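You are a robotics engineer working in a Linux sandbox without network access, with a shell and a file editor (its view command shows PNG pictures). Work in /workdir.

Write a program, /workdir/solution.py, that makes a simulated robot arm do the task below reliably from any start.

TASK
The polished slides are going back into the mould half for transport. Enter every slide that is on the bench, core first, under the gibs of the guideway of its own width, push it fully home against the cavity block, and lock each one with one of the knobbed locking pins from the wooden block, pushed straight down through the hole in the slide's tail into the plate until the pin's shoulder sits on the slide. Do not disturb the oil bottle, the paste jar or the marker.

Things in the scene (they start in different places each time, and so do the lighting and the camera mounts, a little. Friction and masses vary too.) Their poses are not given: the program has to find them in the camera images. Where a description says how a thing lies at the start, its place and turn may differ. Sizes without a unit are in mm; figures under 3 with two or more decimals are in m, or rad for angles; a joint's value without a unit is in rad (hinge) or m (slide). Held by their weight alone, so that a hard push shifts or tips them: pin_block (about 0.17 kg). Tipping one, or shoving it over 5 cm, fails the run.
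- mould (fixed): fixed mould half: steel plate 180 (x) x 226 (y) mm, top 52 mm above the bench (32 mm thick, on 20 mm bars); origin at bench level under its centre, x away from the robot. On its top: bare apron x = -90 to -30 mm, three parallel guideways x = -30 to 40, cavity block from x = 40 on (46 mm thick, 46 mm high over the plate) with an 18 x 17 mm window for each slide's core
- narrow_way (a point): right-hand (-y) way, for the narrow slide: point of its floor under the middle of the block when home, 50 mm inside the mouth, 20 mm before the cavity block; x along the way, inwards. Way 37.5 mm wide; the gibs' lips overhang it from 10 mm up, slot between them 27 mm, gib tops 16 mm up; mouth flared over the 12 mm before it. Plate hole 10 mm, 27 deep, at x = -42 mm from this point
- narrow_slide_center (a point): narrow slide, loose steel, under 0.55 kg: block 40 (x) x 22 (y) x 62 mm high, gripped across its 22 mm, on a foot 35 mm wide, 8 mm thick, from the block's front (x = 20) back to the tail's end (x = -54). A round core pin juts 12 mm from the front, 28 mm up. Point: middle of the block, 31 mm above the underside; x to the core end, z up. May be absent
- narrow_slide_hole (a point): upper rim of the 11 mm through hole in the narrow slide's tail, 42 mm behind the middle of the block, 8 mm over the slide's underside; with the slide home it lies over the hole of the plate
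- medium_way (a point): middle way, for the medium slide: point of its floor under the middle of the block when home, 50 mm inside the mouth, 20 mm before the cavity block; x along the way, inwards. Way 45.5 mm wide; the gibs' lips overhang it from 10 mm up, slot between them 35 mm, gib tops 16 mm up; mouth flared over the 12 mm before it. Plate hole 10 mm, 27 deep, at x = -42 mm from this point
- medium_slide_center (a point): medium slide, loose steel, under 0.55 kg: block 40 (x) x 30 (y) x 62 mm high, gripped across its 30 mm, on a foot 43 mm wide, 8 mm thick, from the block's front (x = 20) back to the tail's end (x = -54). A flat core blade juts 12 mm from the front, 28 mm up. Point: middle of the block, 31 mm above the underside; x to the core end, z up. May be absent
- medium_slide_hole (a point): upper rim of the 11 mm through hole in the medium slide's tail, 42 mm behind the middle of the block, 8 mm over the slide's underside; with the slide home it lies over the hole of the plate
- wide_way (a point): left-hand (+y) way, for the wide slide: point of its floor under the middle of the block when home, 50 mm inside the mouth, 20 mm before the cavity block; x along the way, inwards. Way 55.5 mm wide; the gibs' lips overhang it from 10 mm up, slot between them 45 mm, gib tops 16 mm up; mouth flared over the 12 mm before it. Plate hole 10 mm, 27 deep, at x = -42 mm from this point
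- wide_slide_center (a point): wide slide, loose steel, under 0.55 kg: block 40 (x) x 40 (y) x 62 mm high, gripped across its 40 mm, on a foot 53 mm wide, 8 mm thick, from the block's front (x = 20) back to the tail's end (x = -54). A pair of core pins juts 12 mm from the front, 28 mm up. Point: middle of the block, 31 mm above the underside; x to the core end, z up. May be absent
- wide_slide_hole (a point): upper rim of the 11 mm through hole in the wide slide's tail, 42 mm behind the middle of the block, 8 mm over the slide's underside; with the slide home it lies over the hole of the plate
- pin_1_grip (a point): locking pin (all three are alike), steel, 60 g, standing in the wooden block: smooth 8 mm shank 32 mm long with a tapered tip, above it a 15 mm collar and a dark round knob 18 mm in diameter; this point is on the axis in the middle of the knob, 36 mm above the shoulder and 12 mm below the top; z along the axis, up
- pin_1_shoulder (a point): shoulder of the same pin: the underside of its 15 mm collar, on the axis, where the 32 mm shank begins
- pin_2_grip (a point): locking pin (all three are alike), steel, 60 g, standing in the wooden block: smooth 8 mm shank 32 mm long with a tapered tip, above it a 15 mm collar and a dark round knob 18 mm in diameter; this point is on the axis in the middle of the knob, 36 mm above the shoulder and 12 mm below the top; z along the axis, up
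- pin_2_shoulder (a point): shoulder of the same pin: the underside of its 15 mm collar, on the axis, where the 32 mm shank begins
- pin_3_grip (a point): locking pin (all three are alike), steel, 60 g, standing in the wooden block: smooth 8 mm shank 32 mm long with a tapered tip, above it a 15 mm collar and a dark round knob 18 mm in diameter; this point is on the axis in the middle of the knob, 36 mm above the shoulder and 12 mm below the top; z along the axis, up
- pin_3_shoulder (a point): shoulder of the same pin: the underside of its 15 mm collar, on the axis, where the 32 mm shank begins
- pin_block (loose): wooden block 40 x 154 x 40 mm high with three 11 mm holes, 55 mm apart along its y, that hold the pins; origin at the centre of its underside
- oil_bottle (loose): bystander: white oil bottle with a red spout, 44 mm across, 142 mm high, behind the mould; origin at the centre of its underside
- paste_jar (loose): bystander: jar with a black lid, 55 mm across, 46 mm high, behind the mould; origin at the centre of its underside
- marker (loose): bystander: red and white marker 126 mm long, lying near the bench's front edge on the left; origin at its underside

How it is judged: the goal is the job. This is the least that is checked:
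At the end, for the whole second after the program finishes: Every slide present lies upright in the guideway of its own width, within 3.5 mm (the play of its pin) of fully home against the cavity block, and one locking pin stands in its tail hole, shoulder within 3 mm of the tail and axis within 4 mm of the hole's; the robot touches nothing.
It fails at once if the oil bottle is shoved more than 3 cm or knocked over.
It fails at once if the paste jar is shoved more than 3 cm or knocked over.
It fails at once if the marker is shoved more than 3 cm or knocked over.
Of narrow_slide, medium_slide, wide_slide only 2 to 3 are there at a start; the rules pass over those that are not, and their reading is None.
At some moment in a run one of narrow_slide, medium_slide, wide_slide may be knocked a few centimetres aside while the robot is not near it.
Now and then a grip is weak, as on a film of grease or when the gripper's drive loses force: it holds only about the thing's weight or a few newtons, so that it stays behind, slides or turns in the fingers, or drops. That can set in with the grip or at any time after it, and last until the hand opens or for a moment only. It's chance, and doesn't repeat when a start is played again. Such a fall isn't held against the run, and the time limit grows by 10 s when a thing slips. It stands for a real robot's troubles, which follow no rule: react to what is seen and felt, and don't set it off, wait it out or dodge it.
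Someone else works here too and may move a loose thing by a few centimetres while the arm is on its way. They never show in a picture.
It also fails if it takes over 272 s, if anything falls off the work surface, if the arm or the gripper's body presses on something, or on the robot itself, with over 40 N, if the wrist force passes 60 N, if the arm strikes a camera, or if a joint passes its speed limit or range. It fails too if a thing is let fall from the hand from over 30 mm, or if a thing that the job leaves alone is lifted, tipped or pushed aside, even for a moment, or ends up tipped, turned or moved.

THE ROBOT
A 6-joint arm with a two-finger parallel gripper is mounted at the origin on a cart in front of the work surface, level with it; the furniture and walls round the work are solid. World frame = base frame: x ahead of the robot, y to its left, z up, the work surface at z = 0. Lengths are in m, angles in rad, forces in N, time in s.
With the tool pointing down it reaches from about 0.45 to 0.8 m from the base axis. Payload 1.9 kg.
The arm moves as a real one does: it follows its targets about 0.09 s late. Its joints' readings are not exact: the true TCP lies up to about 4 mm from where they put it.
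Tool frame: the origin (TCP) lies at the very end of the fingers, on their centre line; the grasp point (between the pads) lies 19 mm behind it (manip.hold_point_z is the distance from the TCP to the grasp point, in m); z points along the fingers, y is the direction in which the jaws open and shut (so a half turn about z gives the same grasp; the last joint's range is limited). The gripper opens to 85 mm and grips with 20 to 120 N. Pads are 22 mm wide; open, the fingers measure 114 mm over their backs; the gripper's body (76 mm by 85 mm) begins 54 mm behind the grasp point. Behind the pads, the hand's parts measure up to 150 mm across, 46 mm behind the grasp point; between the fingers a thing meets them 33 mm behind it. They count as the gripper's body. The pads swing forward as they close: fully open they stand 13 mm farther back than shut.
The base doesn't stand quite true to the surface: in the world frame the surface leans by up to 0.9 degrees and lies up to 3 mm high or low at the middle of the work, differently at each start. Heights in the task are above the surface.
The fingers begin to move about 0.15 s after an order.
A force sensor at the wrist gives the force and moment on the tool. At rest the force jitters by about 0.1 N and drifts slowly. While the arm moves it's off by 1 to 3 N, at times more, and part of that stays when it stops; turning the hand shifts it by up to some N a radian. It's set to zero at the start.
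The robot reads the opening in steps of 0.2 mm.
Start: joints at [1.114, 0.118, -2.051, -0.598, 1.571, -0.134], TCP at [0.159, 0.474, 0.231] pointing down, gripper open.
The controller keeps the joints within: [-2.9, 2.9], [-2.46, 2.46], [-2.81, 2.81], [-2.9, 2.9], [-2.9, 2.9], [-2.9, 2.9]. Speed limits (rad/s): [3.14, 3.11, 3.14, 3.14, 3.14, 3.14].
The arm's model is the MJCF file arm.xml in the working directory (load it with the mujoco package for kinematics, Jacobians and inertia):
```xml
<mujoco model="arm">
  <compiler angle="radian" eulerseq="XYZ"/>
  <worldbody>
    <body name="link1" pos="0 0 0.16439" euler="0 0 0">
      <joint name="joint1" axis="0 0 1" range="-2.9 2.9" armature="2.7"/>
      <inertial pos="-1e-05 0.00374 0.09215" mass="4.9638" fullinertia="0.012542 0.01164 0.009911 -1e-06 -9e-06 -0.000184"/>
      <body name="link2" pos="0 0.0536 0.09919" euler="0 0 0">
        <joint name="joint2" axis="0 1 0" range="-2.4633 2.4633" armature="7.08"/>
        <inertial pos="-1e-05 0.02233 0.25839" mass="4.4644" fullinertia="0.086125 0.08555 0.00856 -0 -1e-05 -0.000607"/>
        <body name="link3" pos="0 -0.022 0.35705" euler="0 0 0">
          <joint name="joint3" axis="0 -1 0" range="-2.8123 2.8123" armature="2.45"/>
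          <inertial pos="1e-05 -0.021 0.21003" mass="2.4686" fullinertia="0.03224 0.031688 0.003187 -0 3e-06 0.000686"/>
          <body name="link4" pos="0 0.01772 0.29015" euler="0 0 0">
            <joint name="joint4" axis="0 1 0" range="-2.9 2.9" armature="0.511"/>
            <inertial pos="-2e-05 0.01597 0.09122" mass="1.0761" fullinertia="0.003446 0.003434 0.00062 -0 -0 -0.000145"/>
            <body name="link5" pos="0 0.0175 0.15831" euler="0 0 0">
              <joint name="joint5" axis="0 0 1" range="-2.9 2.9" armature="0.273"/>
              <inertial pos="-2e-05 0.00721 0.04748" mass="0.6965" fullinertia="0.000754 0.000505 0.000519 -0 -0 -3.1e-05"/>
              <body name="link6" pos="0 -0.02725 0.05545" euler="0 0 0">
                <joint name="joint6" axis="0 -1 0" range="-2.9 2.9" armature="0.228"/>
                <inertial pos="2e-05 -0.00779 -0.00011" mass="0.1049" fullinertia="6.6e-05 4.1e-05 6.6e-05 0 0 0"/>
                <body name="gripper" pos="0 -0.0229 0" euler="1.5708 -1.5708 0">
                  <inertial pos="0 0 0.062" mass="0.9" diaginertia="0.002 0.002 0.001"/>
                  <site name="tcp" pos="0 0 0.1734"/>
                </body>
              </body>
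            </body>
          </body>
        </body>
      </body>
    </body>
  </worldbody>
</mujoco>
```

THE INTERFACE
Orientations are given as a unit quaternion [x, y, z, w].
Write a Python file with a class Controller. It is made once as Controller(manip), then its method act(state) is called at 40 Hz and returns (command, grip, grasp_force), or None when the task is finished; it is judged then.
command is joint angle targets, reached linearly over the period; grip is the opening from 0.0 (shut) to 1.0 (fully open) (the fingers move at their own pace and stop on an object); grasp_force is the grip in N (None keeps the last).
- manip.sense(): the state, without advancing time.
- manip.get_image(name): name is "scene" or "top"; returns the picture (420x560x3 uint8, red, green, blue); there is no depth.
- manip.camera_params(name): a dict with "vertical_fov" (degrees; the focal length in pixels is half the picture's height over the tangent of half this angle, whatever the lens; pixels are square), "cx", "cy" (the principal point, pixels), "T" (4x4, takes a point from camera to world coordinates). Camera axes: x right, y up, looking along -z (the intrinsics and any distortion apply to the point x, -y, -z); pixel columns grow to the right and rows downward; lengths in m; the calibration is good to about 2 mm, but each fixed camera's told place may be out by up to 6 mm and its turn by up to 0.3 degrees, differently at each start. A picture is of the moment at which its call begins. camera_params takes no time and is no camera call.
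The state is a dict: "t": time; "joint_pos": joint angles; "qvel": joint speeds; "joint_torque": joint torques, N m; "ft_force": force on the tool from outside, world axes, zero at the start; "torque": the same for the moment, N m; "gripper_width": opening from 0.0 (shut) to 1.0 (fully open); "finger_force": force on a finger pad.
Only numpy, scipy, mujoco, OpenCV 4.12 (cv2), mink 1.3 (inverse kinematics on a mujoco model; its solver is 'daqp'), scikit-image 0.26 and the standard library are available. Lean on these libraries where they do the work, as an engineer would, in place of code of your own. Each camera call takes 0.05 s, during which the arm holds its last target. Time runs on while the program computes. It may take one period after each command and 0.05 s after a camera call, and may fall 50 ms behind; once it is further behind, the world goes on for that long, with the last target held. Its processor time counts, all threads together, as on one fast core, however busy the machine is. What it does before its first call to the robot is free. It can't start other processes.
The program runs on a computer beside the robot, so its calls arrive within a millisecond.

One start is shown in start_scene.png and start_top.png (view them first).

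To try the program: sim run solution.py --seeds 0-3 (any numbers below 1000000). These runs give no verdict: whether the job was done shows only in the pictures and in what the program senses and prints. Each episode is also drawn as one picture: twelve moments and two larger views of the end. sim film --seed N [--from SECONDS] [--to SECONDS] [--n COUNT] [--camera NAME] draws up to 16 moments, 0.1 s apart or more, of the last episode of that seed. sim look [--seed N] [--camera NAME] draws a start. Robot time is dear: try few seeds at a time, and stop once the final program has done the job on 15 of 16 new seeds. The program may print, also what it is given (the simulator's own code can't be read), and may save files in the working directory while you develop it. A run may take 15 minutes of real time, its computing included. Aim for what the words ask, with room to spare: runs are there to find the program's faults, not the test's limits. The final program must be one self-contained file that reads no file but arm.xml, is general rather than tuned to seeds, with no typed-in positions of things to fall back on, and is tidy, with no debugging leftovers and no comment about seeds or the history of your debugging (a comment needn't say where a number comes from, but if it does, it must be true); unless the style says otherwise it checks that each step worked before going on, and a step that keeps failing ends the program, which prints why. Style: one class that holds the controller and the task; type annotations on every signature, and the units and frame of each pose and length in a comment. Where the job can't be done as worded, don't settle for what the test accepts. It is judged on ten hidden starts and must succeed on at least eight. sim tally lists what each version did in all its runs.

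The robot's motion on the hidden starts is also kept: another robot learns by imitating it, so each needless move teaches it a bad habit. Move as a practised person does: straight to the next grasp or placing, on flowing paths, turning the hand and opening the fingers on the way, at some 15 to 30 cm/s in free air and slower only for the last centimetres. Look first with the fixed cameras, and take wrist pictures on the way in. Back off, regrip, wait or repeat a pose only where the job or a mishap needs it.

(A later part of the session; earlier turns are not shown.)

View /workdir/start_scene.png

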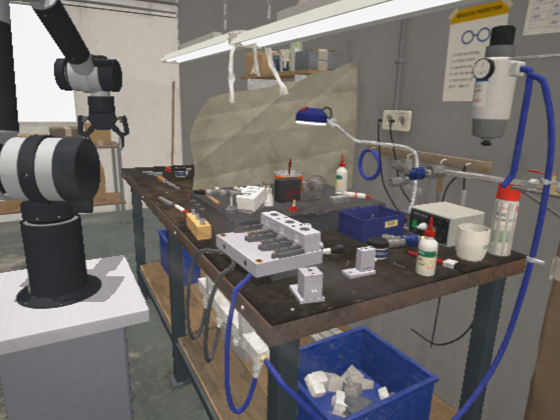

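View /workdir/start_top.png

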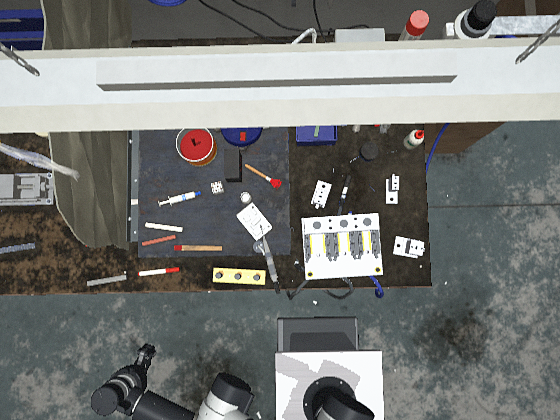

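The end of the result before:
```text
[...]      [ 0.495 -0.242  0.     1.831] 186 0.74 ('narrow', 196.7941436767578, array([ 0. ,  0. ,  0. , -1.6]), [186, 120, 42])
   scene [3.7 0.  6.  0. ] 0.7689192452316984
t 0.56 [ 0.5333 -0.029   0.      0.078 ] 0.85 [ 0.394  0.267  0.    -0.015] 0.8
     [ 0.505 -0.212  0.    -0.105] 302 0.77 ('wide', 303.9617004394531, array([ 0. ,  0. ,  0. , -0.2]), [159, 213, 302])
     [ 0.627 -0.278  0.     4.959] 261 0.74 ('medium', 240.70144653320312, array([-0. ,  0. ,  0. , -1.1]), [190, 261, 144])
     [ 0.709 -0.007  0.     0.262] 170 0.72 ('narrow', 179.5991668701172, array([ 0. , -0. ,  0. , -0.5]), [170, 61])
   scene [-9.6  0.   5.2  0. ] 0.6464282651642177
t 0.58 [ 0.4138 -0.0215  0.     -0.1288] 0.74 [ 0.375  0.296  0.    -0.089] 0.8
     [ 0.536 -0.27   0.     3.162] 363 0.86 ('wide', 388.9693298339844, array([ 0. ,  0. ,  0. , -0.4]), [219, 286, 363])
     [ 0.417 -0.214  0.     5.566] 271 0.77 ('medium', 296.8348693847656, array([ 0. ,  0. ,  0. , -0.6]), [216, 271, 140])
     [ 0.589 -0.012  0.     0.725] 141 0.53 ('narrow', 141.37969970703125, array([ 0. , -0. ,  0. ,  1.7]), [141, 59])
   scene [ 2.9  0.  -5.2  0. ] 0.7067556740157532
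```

```bash
cd /workdir; python - <<'E'
s=open('dev/vision.py').read()
s=s.replace("                    fits[-1]+=(((self._fit([view], self.shapes[name], fits[-1][0], 15)[0]-fits[-1][0])*1e3).round(1),)\n","")
s=s.replace("share > 0.55","share > 0.4")
open('dev/vision.py','w').write(s)
E
cat > dev/motion.py <<'E'
    def __init__(self, manip: Any) -> None:
        self.manip = manip
        self.model = mujoco.MjModel.from_xml_path("arm.xml")
        self.data = mujoco.MjData(self.model)
        self.shapes = {name: self._slide_shape(name) for name in WIDTH}
        self.shapes["mould"] = self._mould_shape()
        self.cameras = {}
        for name in ("top", "scene"):
            told = manip.camera_params(name)
            focal = 210 / np.tan(np.radians(told["vertical_fov"]) / 2)
            self.cameras[name] = np.array(told["T"]), focal, np.array([told["cx"], told["cy"]])
        self.reach = self._reach_mask()
        self.state = manip.sense()
        self.joints = np.array(self.state["joint_pos"])
        self.target = self._tcp(self.joints)
        self.speed = 0.0
        self.opening, self.grip = STROKE, 50.0
        self.forces = []
        self.offset = np.zeros(4)
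        self.script = self._task()

    def act(self, state):
        self.state = state
        self.tcp = self._tcp(state["joint_pos"])
        self.forces.append(np.r_[state["ft_force"], state["torque"]])
        return next(self.script, None)

    def _tcp(self, joints):
        self.data.qpos[:] = joints
        mujoco.mj_kinematics(self.model, self.data)
        axes = self.data.site_xmat[0].reshape(3, 3)
        rough = joints[0] - joints[5]
        return np.r_[self.data.site_xpos[0], rough + self._wrap(np.arctan2(axes[1, 0], axes[0, 0]) - rough)]

    @staticmethod
    def _wrap(a): return (a + np.pi) % (2 * np.pi) - np.pi

    @staticmethod
    def _bearing(pose):
        return np.arctan2(pose[1], pose[0]) - np.arcsin(0.0668 / np.hypot(*pose[:2]))

    def _command(self, target):
        wanted = Rotation.from_euler("xz", [np.pi, target[3]])
        jacobian = np.zeros((6, 6))
        for _ in range(3):
            self.data.qpos[:] = self.joints
            mujoco.mj_kinematics(self.model, self.data)
            mujoco.mj_comPos(self.model, self.data)
            mujoco.mj_jacSite(self.model, self.data, jacobian[:3], jacobian[3:], 0)
            turn = wanted * Rotation.from_matrix(self.data.site_xmat[0].reshape(3, 3)).inv()
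            error = np.r_[target[:3] - self.data.site_xpos[0], turn.as_rotvec()]
            self.joints = self.joints + np.linalg.solve(jacobian, error)
        self.speed = np.linalg.norm(target[:3] - self.target[:3]) / DT
        self.target = target.copy()
        return self.joints, self.opening / STROKE, self.grip

    def _hold(self, seconds):
        for _ in range(round(seconds / DT)):
            yield self._command(self.target)

    def _route(self, goal, leave, height, arrive):
        start = self.target
        t = np.linspace(0, 1, 40)
        span = np.linalg.norm(goal[:2] - start[:2]) + 1e-6
        bend = min(0.5, 0.07 / span)
        leave = np.clip(leave, start[2], max(height, start[2])); arrive = max(arrive, goal[2])
        h0 = max(height, leave); h1 = max(height, arrive)
        along = np.r_[0 * t, bend * t ** 2, bend + (1 - 2 * bend) * t, 1 - bend * (1 - t) ** 2, 1 + 0 * t]
        z = np.r_[start[2] + (leave - start[2]) * t, h0 - (h0 - leave) * (1 - t) ** 2,
                  h0 + (h1 - h0) * t * t * (3 - 2 * t), h1 - (h1 - arrive) * t ** 2, arrive + (goal[2] - arrive) * t]
        radius = np.interp(along, (0, 1), (np.hypot(*start[:2]), np.hypot(*goal[:2])))
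        angle = np.interp(along, (0, 1), (np.arctan2(start[1], start[0]), np.arctan2(goal[1], goal[0])))
        return np.c_[radius * np.cos(angle), radius * np.sin(angle), z, start[3] + (goal[3] - start[3]) * along]

    def _follow(self, path, final=0.0, top=SPEED):
        metric = np.array([1, 1, 1, SPEED / TURN_SPEED])
        length = np.r_[0, np.cumsum(np.linalg.norm(np.diff(path, axis=0) * metric, axis=1) + 1e-9)]
        s = np.linspace(0, length[-1], int(length[-1] / 0.002) + 4)
        points = np.array([np.interp(s, length, column) for column in path.T]).T
        bend = np.linalg.norm(np.gradient(np.gradient(points * metric, s, axis=0), s, axis=0), axis=1)
        limit = np.minimum(top ** 2, 1.5 * ACCEL / (bend + 1e-6))
        limit[0], limit[-1] = min(self.speed, top) ** 2, final ** 2
        limit = np.minimum.accumulate(limit - 2 * ACCEL * s) + 2 * ACCEL * s
        limit = np.minimum.accumulate((limit + 1.4 * ACCEL * s)[::-1])[::-1] - 1.4 * ACCEL * s
        speed = np.sqrt(limit.clip(1e-8))
        time = np.r_[0, np.cumsum(2 * np.diff(s) / (speed[1:] + speed[:-1]))]
        for t in np.linspace(0, time[-1], int(time[-1] / DT) + 2)[1:]:
            yield self._command(np.array([np.interp(t, time, column) for column in points.T]))

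    def _wrench(self, n=1): return np.mean(self.forces[-n:], axis=0)

    def _task(self):
        self._survey()
        print('mould', self.mould, 'block', self.block, self.slides)
        self.homes = {}
        for name in sorted(self.slides, key=lambda n: -self.slides[n][1]):
            self.tag = 'go ' + name
            slide = self.slides[name]
            pick = np.r_[self._place(slide, (SLIDE_GRIP_X, 0, SLIDE_GRIP_Z)), slide[3]] + self.offset
            entry = np.r_[self._place(self.mould, (ENTRY_X + SLIDE_GRIP_X, WAY_Y[name], PLATE_TOP + SLIDE_GRIP_Z)), self.mould[3]] + self.offset
            opts = []
            for flip in (0, np.pi):
                a = self._wrap(self._bearing(pick) - pick[3] - flip); b = self._wrap(self._bearing(entry) - entry[3] - flip)
                now = self._bearing(self.target) - self.target[3]
                if max(abs(a), abs(b)) < WRIST_LIMIT: opts.append((abs(a - now) + abs(a - b), a, b))
            if not opts: print('dead zone'); continue
            _, a, b = min(opts); pick[3] = self._bearing(pick) - a; entry[3] = self._bearing(entry) - b
            self.opening = WIDTH[name] + 0.026
            yield from self._follow(self._route(pick, 0.125, 0.2 if not self.homes else 0.15, 0.11))
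            self.tag = 'close'
            yield from self._hold(0.1)
            self.opening = 0
            yield from self._hold(0.7)
            self.tag = 'carry'
            yield from self._follow(self._route(entry + (0, 0, 0.010, 0), 0.10, 0.16, 0.11), 0.015)
            self.tag = 'land'
            for _ in range(8): yield self._command(self.target - (0, 0, 0.015 * DT, 0))
            tare = self._wrench(3)
            while (self._wrench() - tare)[2] < 5 and self.target[2] > entry[2] - 0.012:
                yield self._command(self.target - (0, 0, 0.015 * DT, 0))
            print('landed', (self.tcp - entry) * 1e3)
            yield self._command(np.r_[self.target[:2], self.tcp[2], self.target[3]])
            yield from self._hold(0.2)
            self.tag = 'push'
            axes = Rotation.from_euler('z', self.mould[3]).as_matrix()
            for _ in range(300):
                f = (self._wrench() - tare)[:3] @ axes
                x = (self.tcp[:3] - entry[:3]) @ axes
                if f[0] < -12: break
                v = np.array([(0.04 if x[0] < 0.072 else 0.015) * np.clip(1 - (np.hypot(f[0], f[1]) - 4) / 14, 0.15, 1), 0.0008 * (f[1] - np.clip(f[1], -2.5, 2.5)), 0.0005 * (f[2] - np.clip(f[2], 1, 6))])
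                yield self._command(self.target + np.r_[axes @ v * DT, 0])
            print('home', x * 1e3, f)
            self.homes[name] = self.tcp.copy()
            yield self._command(self.tcp)
            self.tag = 'open'
            self.opening = WIDTH[name] + 0.016
            yield from self._hold(0.5)
        for (name, home), y in zip(self.homes.items(), PIN_Y):
            self.tag = 'go pin'
            hole = home + np.r_[axes @ (HOLE_X - SLIDE_GRIP_X, 0, TAIL_TOP + PIN_GRIP_Z - SLIDE_GRIP_Z), 0]
            seen = self._place(self.mould, (HOME_X + HOLE_X, WAY_Y[name], 0))
            d = (hole[:3] - seen) @ axes
            hole[:3] -= axes @ (d[0] / 2, 0, 0)
            hole[3] = self.mould[3]
            pick = np.r_[self._place(self.block, (0, y, BLOCK_TOP + PIN_GRIP_Z)) + axes @ (d[0] / 2, d[1], 0), self.block[3] + np.pi / 2]
            yield from self._follow(self._route(pick, 0.125, 0.165, 0.11))
            self.tag = 'close'
            yield from self._hold(0.1)
            self.opening = 0
            yield from self._hold(0.7)
            self.tag = 'carry'
            yield from self._follow(self._route(hole + (0, 0, SHANK + 0.006, 0), 0.13, 0.205, 0.15), 0.015)
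            self.tag = 'pin'
            for _ in range(8): yield self._command(self.target - (0, 0, 0.015 * DT, 0))
            tare = self._wrench(3)
            while (f := self._wrench() - tare)[2] < 8 and self.target[2] > hole[2] - 0.012:
                yield self._command(self.target + DT * np.r_[0.0008 * (f[:2] - f[:2].clip(-2, 2)), -0.015, 0])
            print('pin', (self.tcp - hole) * 1e3, f)
            yield self._command(self.tcp)
            self.tag = 'open'
            if self.tcp[2] - hole[2] > .015:
                yield from self._hold(0.5); return
            self.opening = 0.040
            yield from self._hold(0.5)
        self.tag = 'end'
        yield from self._follow(np.array([self.target, self.target + (0, 0, 0.08, 0)]))
        yield from self._hold(0.2)
E
cat > dev/wrap.py <<'E'


import pickle, time
_Base = Controller
class Controller(_Base):
    PERIOD = float('__PERIOD__')
    def __init__(s, manip):
        s.log=[]; s.pics=[]; s.tag=''; s.last=-9
        outer=s
        class M:
            hold_point_z=manip.hold_point_z
            def sense(_): return manip.sense()
            def camera_params(_,n): return manip.camera_params(n)
            def get_image(_,n):
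                st=manip.sense(); im=manip.get_image(n); outer.pics.append((st['t'],n,im,st,'own')); return im
        super().__init__(M()); s.real=manip
    def act(s,st):
        t0=time.process_time()
        try: r=super().act(st)
        except Exception:
            import traceback; print(traceback.format_exc()); r=None
        g=s.script; names=[]
        while g is not None and getattr(g,'gi_frame',None) is not None:
            names.append(g.gi_code.co_name); g=g.gi_yieldfrom
        s.log.append(dict(st,tcp=s.tcp.copy(),target=s.target.copy(),tag=s.tag or '/'.join(names[1:]),opening=s.opening,cpu=time.process_time()-t0))
        if s.PERIOD and st['t']-s.last>s.PERIOD and s.tag.startswith('go') or r is None:
            s.last=st['t']
            for n in('top','scene'): s.pics.append((st['t'],n,s.real.get_image(n),st,'dev'))
        if r is None:
            p={n:s.real.camera_params(n) for n in('top','scene')}
            k='%06d'%int(1e6*p['top']['T'][0,3]); print('log',k,'t',round(st['t'],1))
            pickle.dump(dict(log=s.log,pics=s.pics,cams=p),open('/workdir/logs/%s.pkl'%k,'wb'))
        return r
E
mkdir -p logs; cat dev/head.py dev/motion.py dev/vision.py dev/wrap.py | sed 's/__PERIOD__/0.4/' > dev/v1.py; sim run dev/v1.py --seeds 0-1
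```

```text
seed 0: ran (48.3 s, 0.53 s of it while the program computed)
  peaks (forces smoothed over 0.04 s; joint_speed as a share of its limit): {'wrist_N': 46.18, 'joint_speed': 0.59}
  printed:
    mould [ 0.5993419  -0.05550012  0.         -0.13830152] block [0.39443046 0.29718034 0.         0.05751918] {'medium': array([ 0.48133167, -0.26937113,  0.        ,  3.42595309]), 'narrow': array([ 0.58757703, -0.24130686,  0.        ,  1.89583716])}
    landed [ 0.08242625 -0.01952718  1.24766182  0.21667838]
    home [ 8.70734686e+01 -3.51803627e-02  1.44241453e+00] [-17.34797461   0.68038573  17.05998677]
    landed [ 0.04827233 -0.07727753  2.79521287 -0.39353969]
    home [ 8.45723525e+01 -6.43944069e-02  3.03644342e+00] [-13.33323228  -1.83058652  13.18863184]
    pin [ 3.55874905e-01 -1.35950752e-01 -1.06061087e+01 -5.37510892e-03] [-2.37136908e-01  9.50470007e-02  1.12503753e+01  1.81205200e-01
      1.29191120e-01  1.86982242e-03]
    pin [ 0.29875164 -0.85773671 -4.71220949  0.04827286] [-2.34997716 -1.18885251  9.46134436 -0.17708545  0.41803565 -0.01505832]
    log 419412 t 46.8
seed 1: stopped at 22.50 s: the force at the wrist passed 60 N (22.5 s, 0.45 s of it while the program computed)
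  peaks (forces smoothed over 0.04 s; joint_speed as a share of its limit): {'wrist_N': 63.03, 'joint_speed': 0.54}
  printed:
    mould [0.50684548 0.00182921 0.         0.12849466] block [0.37372252 0.2939495  0.         0.00378357] {'wide': array([ 0.46514429, -0.19580594,  0.        ,  3.8545726 ]), 'medium': array([ 0.59541691, -0.20126428,  0.        ,  5.137242  ]), 'narrow': array([0.68338594, 0.04633849, 0.        , 5.89364333])}
    landed [-0.1424794  -0.13823502  1.93194623 -0.71565625]
    home [ 0.13637758 -0.27581548  1.89762947] [-13.38127376   2.66494609  21.54029888]
    landed [-1.39281318e-03  1.06167262e-02 -1.09364326e+01  2.38769458e-02]
    home [ 1.05180351e+02  1.79449257e-02 -1.30968709e+01] [-26.4707588   -0.24114663  24.57863384]
seed 0 drawn, picture: /workdir/pics/film_14_0.png
seed 1 drawn, picture: /workdir/pics/film_14_1.png
2 run
```

```bash
cd /workdir; python -c "import matplotlib" ; cat > dev/show.py <<'E'
import pickle,sys,numpy as np
np.set_printoptions(linewidth=200,suppress=True,precision=2,floatmode='fixed')
d=pickle.load(open('/workdir/logs/%s.pkl'%sys.argv[1],'rb'))
a,b,k=float(sys.argv[2]),float(sys.argv[3]),int(sys.argv[4])
for r in [r for r in d['log'] if a<=r['t']<=b][::k]:
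    print('%.2f %-8s'%(r['t'],r['tag'][-24:]),'%6.1f %6.1f %6.1f %5.2f'%tuple(r['tcp']*[1e3,1e3,1e3,1]),'| %4.1f %4.1f %4.1f |'%tuple((r['target']-r['tcp'])[:3]*1e3),'%5.1f %5.1f %5.1f'%tuple(r['ft_force']),'| %5.2f %5.2f %5.2f'%tuple(r['torque']),'| w %.1f ff %.1f'%(r['gripper_width']*85,r['finger_force']))
E
python dev/show.py 419412 4.5 15.5 3
```

View /workdir/pics/film_14_0.png

View /workdir/pics/film_14_1.png

```text
4.58 go narrow  609.8 -113.2  201.1  1.81 | -1.7 -16.2 -1.0 |  -0.6  -1.7  -0.2 | -0.11  0.03  0.00 | w 48.0 ff 0.0
4.66 go narrow  609.0 -120.2  200.8  1.82 | -3.0 -31.4 -0.8 |  -0.3   2.1  -0.5 |  0.18  0.03  0.00 | w 48.0 ff 0.0
4.73 go narrow  607.7 -138.3  200.9  1.84 | -4.5 -35.5 -1.7 |   0.1   0.3   0.5 |  0.06  0.01 -0.01 | w 48.0 ff 0.0
4.81 go narrow  605.6 -160.8  200.8  1.85 | -6.0 -34.5 -6.2 |  -0.7  -0.8  -0.0 |  0.00  0.00  0.00 | w 48.0 ff 0.0
4.88 go narrow  602.0 -183.0  198.0  1.86 | -6.2 -31.5 -13.2 |  -0.2  -0.9   1.2 | -0.02  0.02 -0.00 | w 48.0 ff 0.0
5.06 go narrow  596.8 -210.0  187.3  1.87 | -4.5 -19.2 -17.9 |  -0.6   1.3  -0.2 |  0.12  0.02 -0.01 | w 48.0 ff 0.0
5.13 go narrow  597.3 -221.7  181.7  1.89 | -7.3 -17.1 -32.2 |  -1.6  -0.1   1.0 |  0.02  0.01  0.01 | w 48.0 ff 0.0
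5.21 go narrow  595.0 -233.8  164.7  1.89 | -6.2 -9.5 -37.2 |  -0.7  -2.0   0.5 | -0.07  0.04  0.01 | w 48.0 ff 0.0
5.28 go narrow  592.3 -240.8  141.7  1.90 | -3.7 -3.3 -36.6 |  -0.4  -1.5  -0.5 | -0.06  0.04  0.00 | w 48.0 ff 0.0
5.46 go narrow  588.0 -242.1  101.5  1.90 |  0.5 -2.1 -17.9 |  -1.9   0.3  -1.2 |  0.02  0.09 -0.01 | w 48.0 ff 0.0
5.53 go narrow  591.7 -244.1   96.6  1.90 | -3.2 -0.1 -31.3 |  -0.3  -0.3   3.0 | -0.02 -0.00 -0.00 | w 48.0 ff 0.0
5.61 go narrow  592.5 -244.5   79.7  1.90 | -3.9  0.3 -28.9 |  -0.5   0.3   0.5 | -0.01  0.02 -0.01 | w 48.0 ff 0.0
5.68 go narrow  590.8 -243.6   60.0  1.90 | -2.2 -0.6 -20.4 |  -0.6   0.5  -0.5 | -0.01  0.05  0.01 | w 48.0 ff 0.0
5.86 go narrow  589.2 -242.7   38.7  1.90 | -0.7 -1.4 -6.7 |  -0.8   0.3  -0.7 |  0.02  0.05  0.00 | w 48.0 ff 0.0
5.93 go narrow  590.7 -243.6   37.8  1.90 | -2.2 -0.5 -9.5 |  -0.1   0.1   1.2 | -0.01  0.01  0.00 | w 48.0 ff 0.0
6.01 close     590.4 -244.0   32.6  1.90 | -1.9 -0.2 -5.6 |  -0.6   0.6  -0.2 |  0.01  0.02 -0.00 | w 48.0 ff 0.0
6.08 close     589.3 -243.8   28.3  1.90 | -0.8 -0.3 -1.3 |  -0.9   0.7  -1.2 |  0.01  0.04  0.01 | w 48.0 ff 0.0
6.16 close     588.8 -243.9   27.1  1.90 | -0.3 -0.2 -0.1 |  -0.9   0.2  -0.5 | -0.00  0.03  0.00 | w 48.0 ff 0.0
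6.23 close     588.8 -244.1   27.2  1.90 | -0.3 -0.0 -0.2 |  -0.7  -0.2  -0.1 |  0.00  0.01  0.00 | w 48.0 ff 0.0
6.31 close     588.8 -244.2   27.3  1.90 | -0.3  0.1 -0.3 |  -0.7   0.0  -0.5 |  0.01  0.03 -0.01 | w 42.1 ff 0.0
6.38 close     588.8 -244.3   27.3  1.90 | -0.3  0.1 -0.3 |  -0.6   0.1  -0.3 |  0.00  0.02  0.00 | w 31.1 ff 0.0
6.46 close     588.8 -244.3   27.4  1.90 | -0.3  0.2 -0.4 |  -0.6  -0.6   0.4 | -0.13  0.05 -0.00 | w 21.4 ff 50.0
6.53 close     588.8 -244.4   27.4  1.90 | -0.3  0.2 -0.4 |  -0.4  -0.4   0.5 | -0.03 -0.09 -0.01 | w 21.4 ff 50.3
6.61 close     588.8 -244.3   27.3  1.90 | -0.3  0.2 -0.3 |  -0.1  -0.5   1.1 | -0.07 -0.13 -0.01 | w 21.4 ff 50.3
6.68 close     588.8 -244.3   27.3  1.90 | -0.3  0.2 -0.3 |  -0.0  -0.5   1.2 | -0.07 -0.13 -0.02 | w 21.4 ff 50.3
6.76 close     588.8 -244.3   27.4  1.90 | -0.3  0.2 -0.4 |  -0.1  -0.5   1.3 | -0.06 -0.12 -0.01 | w 21.4 ff 50.3
6.83 carry     588.8 -244.3   27.3  1.90 | -0.3  0.2  1.1 |  -0.2  -0.4   1.2 | -0.06 -0.13 -0.01 | w 21.4 ff 50.3
6.91 carry     588.8 -244.3   27.3  1.90 | -0.3  0.2  6.6 |  -0.0  -0.4   1.0 | -0.05 -0.16 -0.01 | w 21.4 ff 50.4
6.98 carry     587.7 -243.7   28.4  1.90 |  0.8 -0.4 16.3 |  -0.9   0.3  -4.6 |  0.02  0.04  0.00 | w 21.4 ff 49.9
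7.06 carry     586.5 -243.1   35.1  1.90 |  2.0 -1.1 25.4 |  -1.5   0.3  -4.5 |  0.04  0.06  0.00 | w 21.4 ff 49.9
7.13 carry     586.4 -243.0   48.9  1.90 |  2.1 -1.1 31.9 |  -1.0   0.2  -3.1 | -0.01 -0.01 -0.01 | w 21.4 ff 49.9
7.21 carry     585.4 -242.4   66.4  1.90 |  3.2 -1.7 33.2 |  -1.4   0.4  -3.9 |  0.01  0.05 -0.01 | w 21.4 ff 49.9
7.28 carry     585.5 -242.5   86.8  1.90 |  2.5 -0.4 28.4 |  -0.8  -0.1  -3.2 |  0.01  0.03 -0.00 | w 21.4 ff 49.9
7.36 carry     586.2 -242.9  105.9  1.89 |  0.2  4.0 22.9 |  -0.1  -0.0  -1.6 | -0.02 -0.02  0.00 | w 21.4 ff 49.9
7.43 carry     584.8 -242.1  120.9  1.84 | -1.2 10.1 19.3 |  -1.5  -0.2  -3.2 | -0.08  0.09  0.02 | w 21.4 ff 49.9
7.51 carry     583.4 -238.7  134.6  1.75 | -3.3 14.9 13.2 |  -0.7  -0.3  -2.6 | -0.07 -0.01  0.02 | w 21.4 ff 49.9
7.58 carry     580.9 -232.0  145.1  1.64 | -4.5 16.4  7.7 |   0.7  -0.2  -2.8 | -0.01 -0.02 -0.00 | w 21.4 ff 49.9
7.66 carry     577.2 -223.6  151.2  1.52 | -4.7 16.4  4.9 |  -0.9  -0.2  -2.7 |  0.01  0.01 -0.01 | w 21.4 ff 49.9
7.73 carry     573.2 -215.0  154.7  1.39 | -4.6 16.0  3.4 |  -0.7   1.1  -2.4 |  0.01 -0.00 -0.00 | w 21.4 ff 49.9
7.81 carry     568.5 -206.3  156.4  1.27 | -4.1 15.5  3.0 |   0.7   0.7  -3.2 | -0.00 -0.02  0.01 | w 21.4 ff 49.8
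7.88 carry     563.7 -197.6  157.0  1.14 | -3.5 14.9  2.9 |  -0.1   1.0  -2.4 |  0.01  0.01  0.01 | w 21.4 ff 49.8
7.96 carry     559.6 -189.5  157.8  1.01 | -3.8 14.7  2.2 |  -0.1   0.3  -3.1 | -0.00 -0.01 -0.00 | w 21.4 ff 49.8
8.03 carry     555.3 -181.5  158.1  0.88 | -4.0 14.6  1.6 |   0.4  -0.5  -3.4 |  0.01 -0.04  0.00 | w 21.4 ff 49.8
8.11 carry     550.9 -173.5  157.9  0.75 | -4.2 14.4  0.9 |   0.1  -0.2  -2.3 | -0.01 -0.03 -0.01 | w 21.4 ff 49.8
8.18 carry     546.5 -165.7  157.3  0.62 | -4.4 14.2 -0.1 |   0.3   0.5  -2.8 | -0.00 -0.03  0.01 | w 21.4 ff 49.8
8.26 carry     541.9 -158.0  156.1  0.49 | -4.6 14.0 -1.5 |   1.4  -0.6  -3.2 | -0.01 -0.03 -0.01 | w 21.4 ff 49.8
8.33 carry     537.3 -150.4  154.2  0.36 | -4.8 13.8 -3.4 |   0.8  -1.8  -2.1 | -0.00 -0.04 -0.00 | w 21.4 ff 49.8
8.41 carry     532.7 -143.1  151.1  0.24 | -5.0 13.4 -6.4 |   0.7  -0.8  -2.4 | -0.02 -0.04  0.00 | w 21.4 ff 49.8
8.48 carry     528.1 -135.9  146.4  0.11 | -4.4 12.0 -10.3 |   0.5  -0.9  -2.5 | -0.01 -0.05 -0.02 | w 21.4 ff 49.8
8.56 carry     524.1 -129.6  141.1 -0.00 | -3.2  9.5 -16.1 |   0.3  -1.0  -2.1 |  0.02  0.00 -0.01 | w 21.4 ff 49.8
8.63 carry     521.3 -125.0  132.7 -0.08 | -1.4  6.3 -20.6 |   0.6  -1.5  -2.9 |  0.03  0.01 -0.01 | w 21.4 ff 49.9
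8.71 carry     519.5 -122.4  120.6 -0.13 |  0.4  3.8 -19.5 |   0.6  -1.2  -2.0 |  0.01 -0.01 -0.02 | w 21.4 ff 49.9
8.78 carry     518.4 -121.6  107.4 -0.14 |  1.4  3.0 -13.8 |   1.8  -0.7  -3.6 | -0.03 -0.02 -0.01 | w 21.4 ff 49.9
8.86 carry     517.9 -121.4   97.0 -0.14 |  2.0  2.8 -7.1 |   0.3  -1.0  -4.7 | -0.03 -0.04 -0.01 | w 21.4 ff 49.9
8.93 land      517.8 -121.4   90.9 -0.14 |  2.1  2.7 -2.7 |  -0.3  -1.2  -3.9 | -0.05 -0.01 -0.01 | w 21.4 ff 49.9
9.01 land      518.5 -121.1   88.8 -0.14 |  1.4  2.5 -1.7 |   0.4  -1.2  -3.2 | -0.04 -0.01 -0.01 | w 21.4 ff 49.9
9.08 land      519.4 -120.6   88.5 -0.14 |  0.5  2.0 -2.5 |   0.1  -1.3  -2.9 | -0.06 -0.03 -0.01 | w 21.4 ff 49.9
9.16 land      520.0 -120.1   87.9 -0.14 | -0.1  1.5 -3.0 |   1.0  -0.8  -2.7 | -0.04 -0.03 -0.01 | w 21.4 ff 49.9
9.23 land      520.1 -119.6   86.6 -0.14 | -0.2  0.9 -2.8 |   0.5  -0.9  -3.0 | -0.03 -0.03 -0.01 | w 21.4 ff 49.9
9.31 land      520.0 -119.1   85.0 -0.14 | -0.1  0.4 -2.3 |   0.7  -1.2  -3.2 | -0.02 -0.03 -0.00 | w 21.4 ff 49.9
9.38 land      519.9 -118.9   83.5 -0.14 | -0.0  0.2 -2.0 |   0.9  -0.8  -3.3 | -0.03 -0.03  0.01 | w 21.4 ff 49.9
9.46 land      519.9 -118.7   82.2 -0.14 | -0.0  0.1 -1.8 |   0.6  -1.1  -3.0 | -0.03 -0.03 -0.00 | w 21.4 ff 49.9
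9.53 land      519.9 -118.7   80.9 -0.14 | -0.0  0.0 -1.7 |   1.1  -1.0  -3.3 | -0.03 -0.03 -0.01 | w 21.4 ff 49.9
9.61 land      520.2 -118.8   80.2 -0.14 | -0.4  0.1  0.0 |  -1.2  -0.5   9.1 |  0.32  0.62  0.03 | w 21.4 ff 51.6
9.68 land      520.5 -118.9   80.3 -0.14 | -0.6  0.2 -0.0 |  -1.0  -0.6   5.1 |  0.22  0.45  0.01 | w 21.4 ff 51.1
9.76 land      520.5 -118.9   80.3 -0.14 | -0.6  0.2 -0.0 |  -1.0  -0.7   5.2 |  0.22  0.44 -0.00 | w 21.4 ff 51.1
9.83 push      520.5 -118.8   80.3 -0.14 |  1.4 -0.1  0.1 |  -1.0  -0.7   5.2 |  0.22  0.44  0.02 | w 21.4 ff 51.1
9.91 push      520.7 -118.8   80.3 -0.14 |  4.2 -0.6  0.0 |  -0.7  -1.2   1.7 |  0.00  0.27  0.01 | w 21.4 ff 50.5
9.98 push      522.5 -118.8   80.3 -0.14 |  5.3 -0.9  0.1 |  -1.1  -0.7   1.8 |  0.08  0.32 -0.01 | w 21.4 ff 50.7
10.06 push      525.9 -119.3   80.3 -0.14 |  4.9 -0.8  0.1 |   0.3  -0.0   0.5 |  0.07  0.19  0.00 | w 21.4 ff 50.4
10.13 push      529.3 -119.9   80.3 -0.14 |  4.5 -0.7  0.0 |   0.6  -0.4   0.3 |  0.06  0.21 -0.00 | w 21.4 ff 50.4
10.21 push      532.4 -120.3   80.3 -0.14 |  4.3 -0.7  0.0 |  -0.7  -0.7   0.8 |  0.07  0.28  0.01 | w 21.4 ff 50.4
10.28 push      535.5 -120.8   80.3 -0.14 |  4.2 -0.6  0.0 |  -0.2  -1.1   1.0 |  0.08  0.28 -0.00 | w 21.4 ff 50.4
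10.36 push      538.5 -121.2   80.4 -0.14 |  4.2 -0.6  0.0 |  -0.3  -1.2   1.3 |  0.08  0.28  0.02 | w 21.4 ff 50.4
10.43 push      541.5 -121.6   80.3 -0.14 |  4.2 -0.6  0.0 |   0.0  -0.6   0.9 |  0.09  0.31 -0.01 | w 21.4 ff 50.4
10.51 push      544.5 -122.0   80.4 -0.14 |  4.1 -0.6  0.0 |  -0.4  -0.8   1.4 |  0.10  0.33  0.00 | w 21.4 ff 50.4
10.58 push      547.4 -122.5   80.4 -0.14 |  4.1 -0.6 -0.0 |  -0.2  -0.8   1.5 |  0.09  0.33 -0.00 | w 21.4 ff 50.4
10.66 push      550.4 -122.9   80.4 -0.14 |  4.1 -0.6  0.0 |   0.4  -1.3   1.5 |  0.10  0.34 -0.01 | w 21.4 ff 50.4
10.73 push      553.4 -123.3   80.4 -0.14 |  4.1 -0.6  0.0 |  -0.2  -0.9   1.4 |  0.11  0.36  0.01 | w 21.4 ff 50.4
10.81 push      556.4 -123.7   80.4 -0.14 |  4.1 -0.6 -0.0 |  -0.5  -1.1   1.6 |  0.11  0.35  0.00 | w 21.4 ff 50.4
10.88 push      559.4 -124.1   80.4 -0.14 |  4.1 -0.6 -0.0 |  -0.3  -0.7   1.8 |  0.12  0.34  0.01 | w 21.4 ff 50.4
10.96 push      562.3 -124.5   80.4 -0.14 |  4.1 -0.6 -0.0 |   0.3  -0.6   1.1 |  0.13  0.36  0.00 | w 21.4 ff 50.4
11.03 push      565.3 -125.0   80.4 -0.14 |  4.1 -0.6 -0.0 |  -0.2  -0.9   1.6 |  0.12  0.38  0.01 | w 21.4 ff 50.4
11.11 push      568.3 -125.4   80.4 -0.14 |  4.1 -0.6 -0.0 |  -0.5  -1.2   1.3 |  0.11  0.38  0.01 | w 21.4 ff 50.4
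11.18 push      571.3 -125.8   80.4 -0.14 |  4.1 -0.6 -0.1 |  -0.6  -0.5   1.3 |  0.11  0.37  0.00 | w 21.4 ff 50.4
11.26 push      574.2 -126.2   80.4 -0.14 |  4.1 -0.6 -0.0 |  -0.9  -1.1   2.1 |  0.12  0.39  0.01 | w 21.4 ff 50.4
11.33 push      577.2 -126.6   80.4 -0.14 |  4.1 -0.6 -0.1 |  -0.9  -0.8   1.8 |  0.13  0.41  0.01 | w 21.4 ff 50.4
11.41 push      580.2 -127.1   80.4 -0.14 |  4.1 -0.6 -0.1 |  -0.2  -1.0   1.7 |  0.13  0.40  0.00 | w 21.4 ff 50.5
11.48 push      583.2 -127.5   80.4 -0.14 |  4.1 -0.5 -0.1 |  -0.6  -0.7   1.8 |  0.12  0.42  0.01 | w 21.4 ff 50.5
11.56 push      586.1 -127.9   80.5 -0.14 |  4.1 -0.5 -0.1 |  -0.8  -0.7   2.7 |  0.14  0.43  0.00 | w 21.4 ff 50.5
11.63 push      589.1 -128.3   80.5 -0.14 |  4.1 -0.6 -0.1 |  -0.8  -1.0   3.3 |  0.14  0.44  0.01 | w 21.4 ff 50.5
11.71 push      592.1 -128.7   80.5 -0.14 |  3.4 -0.5 -0.1 |  -0.3  -0.9   2.9 |  0.14  0.43  0.00 | w 21.4 ff 50.5
11.78 push      594.9 -129.1   80.5 -0.14 |  1.7 -0.2 -0.1 |   0.3  -1.0   2.4 |  0.13  0.38  0.01 | w 21.4 ff 50.5
11.86 push      596.5 -129.3   80.5 -0.14 |  1.2 -0.1 -0.1 |  -0.6  -0.8   3.4 |  0.15  0.49  0.01 | w 21.4 ff 50.7
11.93 push      597.5 -129.5   80.5 -0.14 |  1.4 -0.2 -0.1 |  -0.0  -0.8   3.5 |  0.14  0.48  0.02 | w 21.4 ff 50.7
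12.01 push      598.4 -129.6   80.5 -0.14 |  1.6 -0.2 -0.1 |  -0.6  -1.1   2.7 |  0.11  0.47  0.01 | w 21.4 ff 50.7
12.08 push      599.5 -129.8   80.5 -0.14 |  1.6 -0.2 -0.1 |  -0.5  -0.7   3.1 |  0.12  0.46  0.01 | w 21.4 ff 50.7
12.16 push      600.7 -129.9   80.5 -0.14 |  1.6 -0.2 -0.1 |  -0.6  -0.6   3.0 |  0.14  0.45  0.02 | w 21.4 ff 50.7
12.23 push      601.8 -130.1   80.5 -0.14 |  1.5 -0.2 -0.0 |  -0.8  -0.6   3.5 |  0.13  0.48  0.02 | w 21.4 ff 50.7
12.31 push      602.9 -130.2   80.5 -0.14 |  1.5 -0.2 -0.0 |  -0.9  -0.5   3.4 |  0.14  0.48  0.02 | w 21.4 ff 50.7
12.38 push      604.0 -130.4   80.5 -0.14 |  1.5 -0.2 -0.0 |  -1.1  -0.6   3.6 |  0.12  0.49  0.03 | w 21.4 ff 50.7
12.46 push      605.1 -130.5   80.5 -0.14 |  1.5 -0.2 -0.0 |  -1.0  -0.6   3.3 |  0.11  0.47  0.02 | w 21.4 ff 50.7
12.53 push      606.1 -130.7   80.4 -0.14 |  0.0  0.0  0.0 | -16.9   1.8  14.0 |  0.63  3.40  0.15 | w 21.4 ff 52.3
12.61 open      606.1 -130.7   80.3 -0.14 | -0.0  0.0  0.1 | -32.4   4.0  32.0 |  1.22  6.10  0.27 | w 21.4 ff 54.7
12.68 open      606.1 -130.7   80.3 -0.14 | -0.0  0.0  0.1 | -32.4   4.0  32.0 |  1.22  6.12  0.26 | w 21.4 ff 54.7
12.76 open      606.2 -130.6   80.1 -0.14 | -0.0 -0.1  0.3 |   0.8  -0.7   1.7 | -0.04 -0.04 -0.01 | w 27.2 ff 0.0
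12.83 open      606.1 -130.6   80.0 -0.14 |  0.0 -0.1  0.5 |   0.8  -0.7  -0.4 | -0.04 -0.01 -0.02 | w 37.4 ff 0.0
12.91 open      606.1 -130.6   80.0 -0.14 |  0.0 -0.1  0.4 |   1.0  -0.8   0.2 | -0.04 -0.04 -0.01 | w 38.0 ff 0.0
12.98 open      606.1 -130.6   80.0 -0.14 |  0.0 -0.1  0.5 |   0.9  -0.9  -0.0 | -0.04 -0.02 -0.01 | w 38.0 ff 0.0
13.06 go medium  606.1 -130.6   80.0 -0.14 |  0.0 -0.1  1.2 |   1.1  -0.9   0.0 | -0.04 -0.05 -0.00 | w 38.0 ff 0.0
13.23 go medium  606.2 -130.7   80.1 -0.14 | -0.1 -0.0  4.9 |   1.0  -1.0  -0.1 | -0.03 -0.04 -0.02 | w 38.0 ff 0.0
13.31 go medium  606.2 -130.7   81.1 -0.14 | -0.1 -0.0 13.0 |   1.0  -1.2  -0.5 | -0.05 -0.05 -0.01 | w 38.0 ff 0.0
13.38 go medium  604.4 -130.1   85.7 -0.14 |  1.7 -0.6 22.3 |   0.7  -0.8  -1.9 | -0.03 -0.02 -0.01 | w 47.5 ff 0.0
13.46 go medium  603.6 -129.8   96.8 -0.14 |  2.5 -0.9 23.7 |   0.4  -0.5  -0.1 | -0.04 -0.01 -0.01 | w 55.8 ff 0.0
13.63 go medium  606.5 -130.7  118.9 -0.14 | -0.7 -0.5 10.4 |   0.8  -1.5  -0.7 | -0.08 -0.05 -0.01 | w 56.0 ff 0.0
13.71 go medium  604.4 -130.1  122.4 -0.14 | -0.6 -4.3 13.2 |   0.3  -0.9  -1.5 | -0.03 -0.01 -0.01 | w 56.0 ff 0.0
13.78 go medium  604.3 -130.3  130.6 -0.17 | -3.9 -9.3  9.8 |   0.9  -0.6   0.7 |  0.00 -0.05 -0.00 | w 56.0 ff 0.0
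13.86 go medium  603.1 -133.6  138.0 -0.25 | -7.4 -13.1  6.0 |   0.2  -0.2   0.1 |  0.01 -0.04 -0.01 | w 56.0 ff 0.0
14.03 go medium  599.7 -142.4  145.6 -0.37 | -9.1 -11.7  0.8 |   0.9   0.1   0.1 |  0.02 -0.06 -0.01 | w 56.0 ff 0.0
14.11 go medium  595.5 -147.5  146.1 -0.48 | -10.2 -14.1  1.8 |   1.0  -0.6   0.3 | -0.01 -0.03 -0.02 | w 56.0 ff 0.0
14.18 go medium  590.2 -154.9  148.0 -0.60 | -10.3 -14.0  1.0 |   0.3  -0.9   0.3 | -0.06 -0.02 -0.01 | w 56.0 ff 0.0
14.26 go medium  584.6 -162.4  149.2 -0.73 | -10.1 -13.7  0.4 |   0.5  -1.9  -0.7 | -0.05 -0.01 -0.00 | w 56.0 ff 0.0
14.43 go medium  576.8 -171.8  149.5 -0.89 | -7.9 -11.4  0.4 |   1.0  -0.7  -0.9 | -0.02 -0.07 -0.00 | w 56.0 ff 0.0
14.51 go medium  572.9 -176.6  149.5 -1.00 | -9.7 -13.5  0.5 |   0.8  -1.4   0.9 | -0.06 -0.04 -0.01 | w 56.0 ff 0.0
14.58 go medium  567.4 -183.5  149.5 -1.12 | -9.9 -13.6  0.5 |   0.8  -1.7  -1.1 | -0.06 -0.01 -0.01 | w 56.0 ff 0.0
14.66 go medium  561.6 -190.6  149.6 -1.25 | -9.9 -13.2  0.4 |  -0.5  -2.0  -0.2 | -0.07 -0.02 -0.01 | w 56.0 ff 0.0
14.83 go medium  554.1 -199.6  149.8 -1.41 | -8.3 -10.7  0.2 |   0.1  -1.2  -0.4 | -0.03 -0.04 -0.01 | w 56.0 ff 0.0
14.91 go medium  550.2 -204.2  149.8 -1.52 | -10.4 -12.6  0.2 |  -0.7  -2.6  -1.0 | -0.06 -0.02 -0.02 | w 56.0 ff 0.0
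14.98 go medium  544.3 -210.6  149.6 -1.65 | -10.5 -12.7  0.4 |  -1.1  -1.7  -0.8 | -0.07  0.02 -0.00 | w 56.0 ff 0.0
15.06 go medium  538.1 -217.2  149.6 -1.78 | -10.5 -12.3  0.2 |  -0.8  -1.7   0.5 | -0.08  0.02 -0.03 | w 56.0 ff 0.0
15.23 go medium  528.7 -227.0  149.5 -1.96 | -7.3 -8.6 -0.4 |   0.1  -1.2  -0.3 | -0.03 -0.01 -0.01 | w 56.0 ff 0.0
15.31 go medium  525.9 -230.3  149.4 -2.04 | -10.8 -11.3 -1.4 |  -0.9  -1.4  -0.6 | -0.04 -0.02 -0.01 | w 56.0 ff 0.0
15.38 go medium  520.1 -235.8  148.5 -2.17 | -11.3 -11.6 -2.2 |  -0.7  -2.5   0.3 | -0.07  0.04 -0.03 | w 56.0 ff 0.0
15.46 go medium  513.6 -241.9  147.0 -2.30 | -11.2 -11.3 -3.5 |  -0.7  -1.0   0.6 | -0.08  0.04 -0.02 | w 56.0 ff 0.0
Traceback (most recent call last):
  File "<string>", line 1, in <module>
    import matplotlib
ModuleNotFoundError: No module named 'matplotlib'
```

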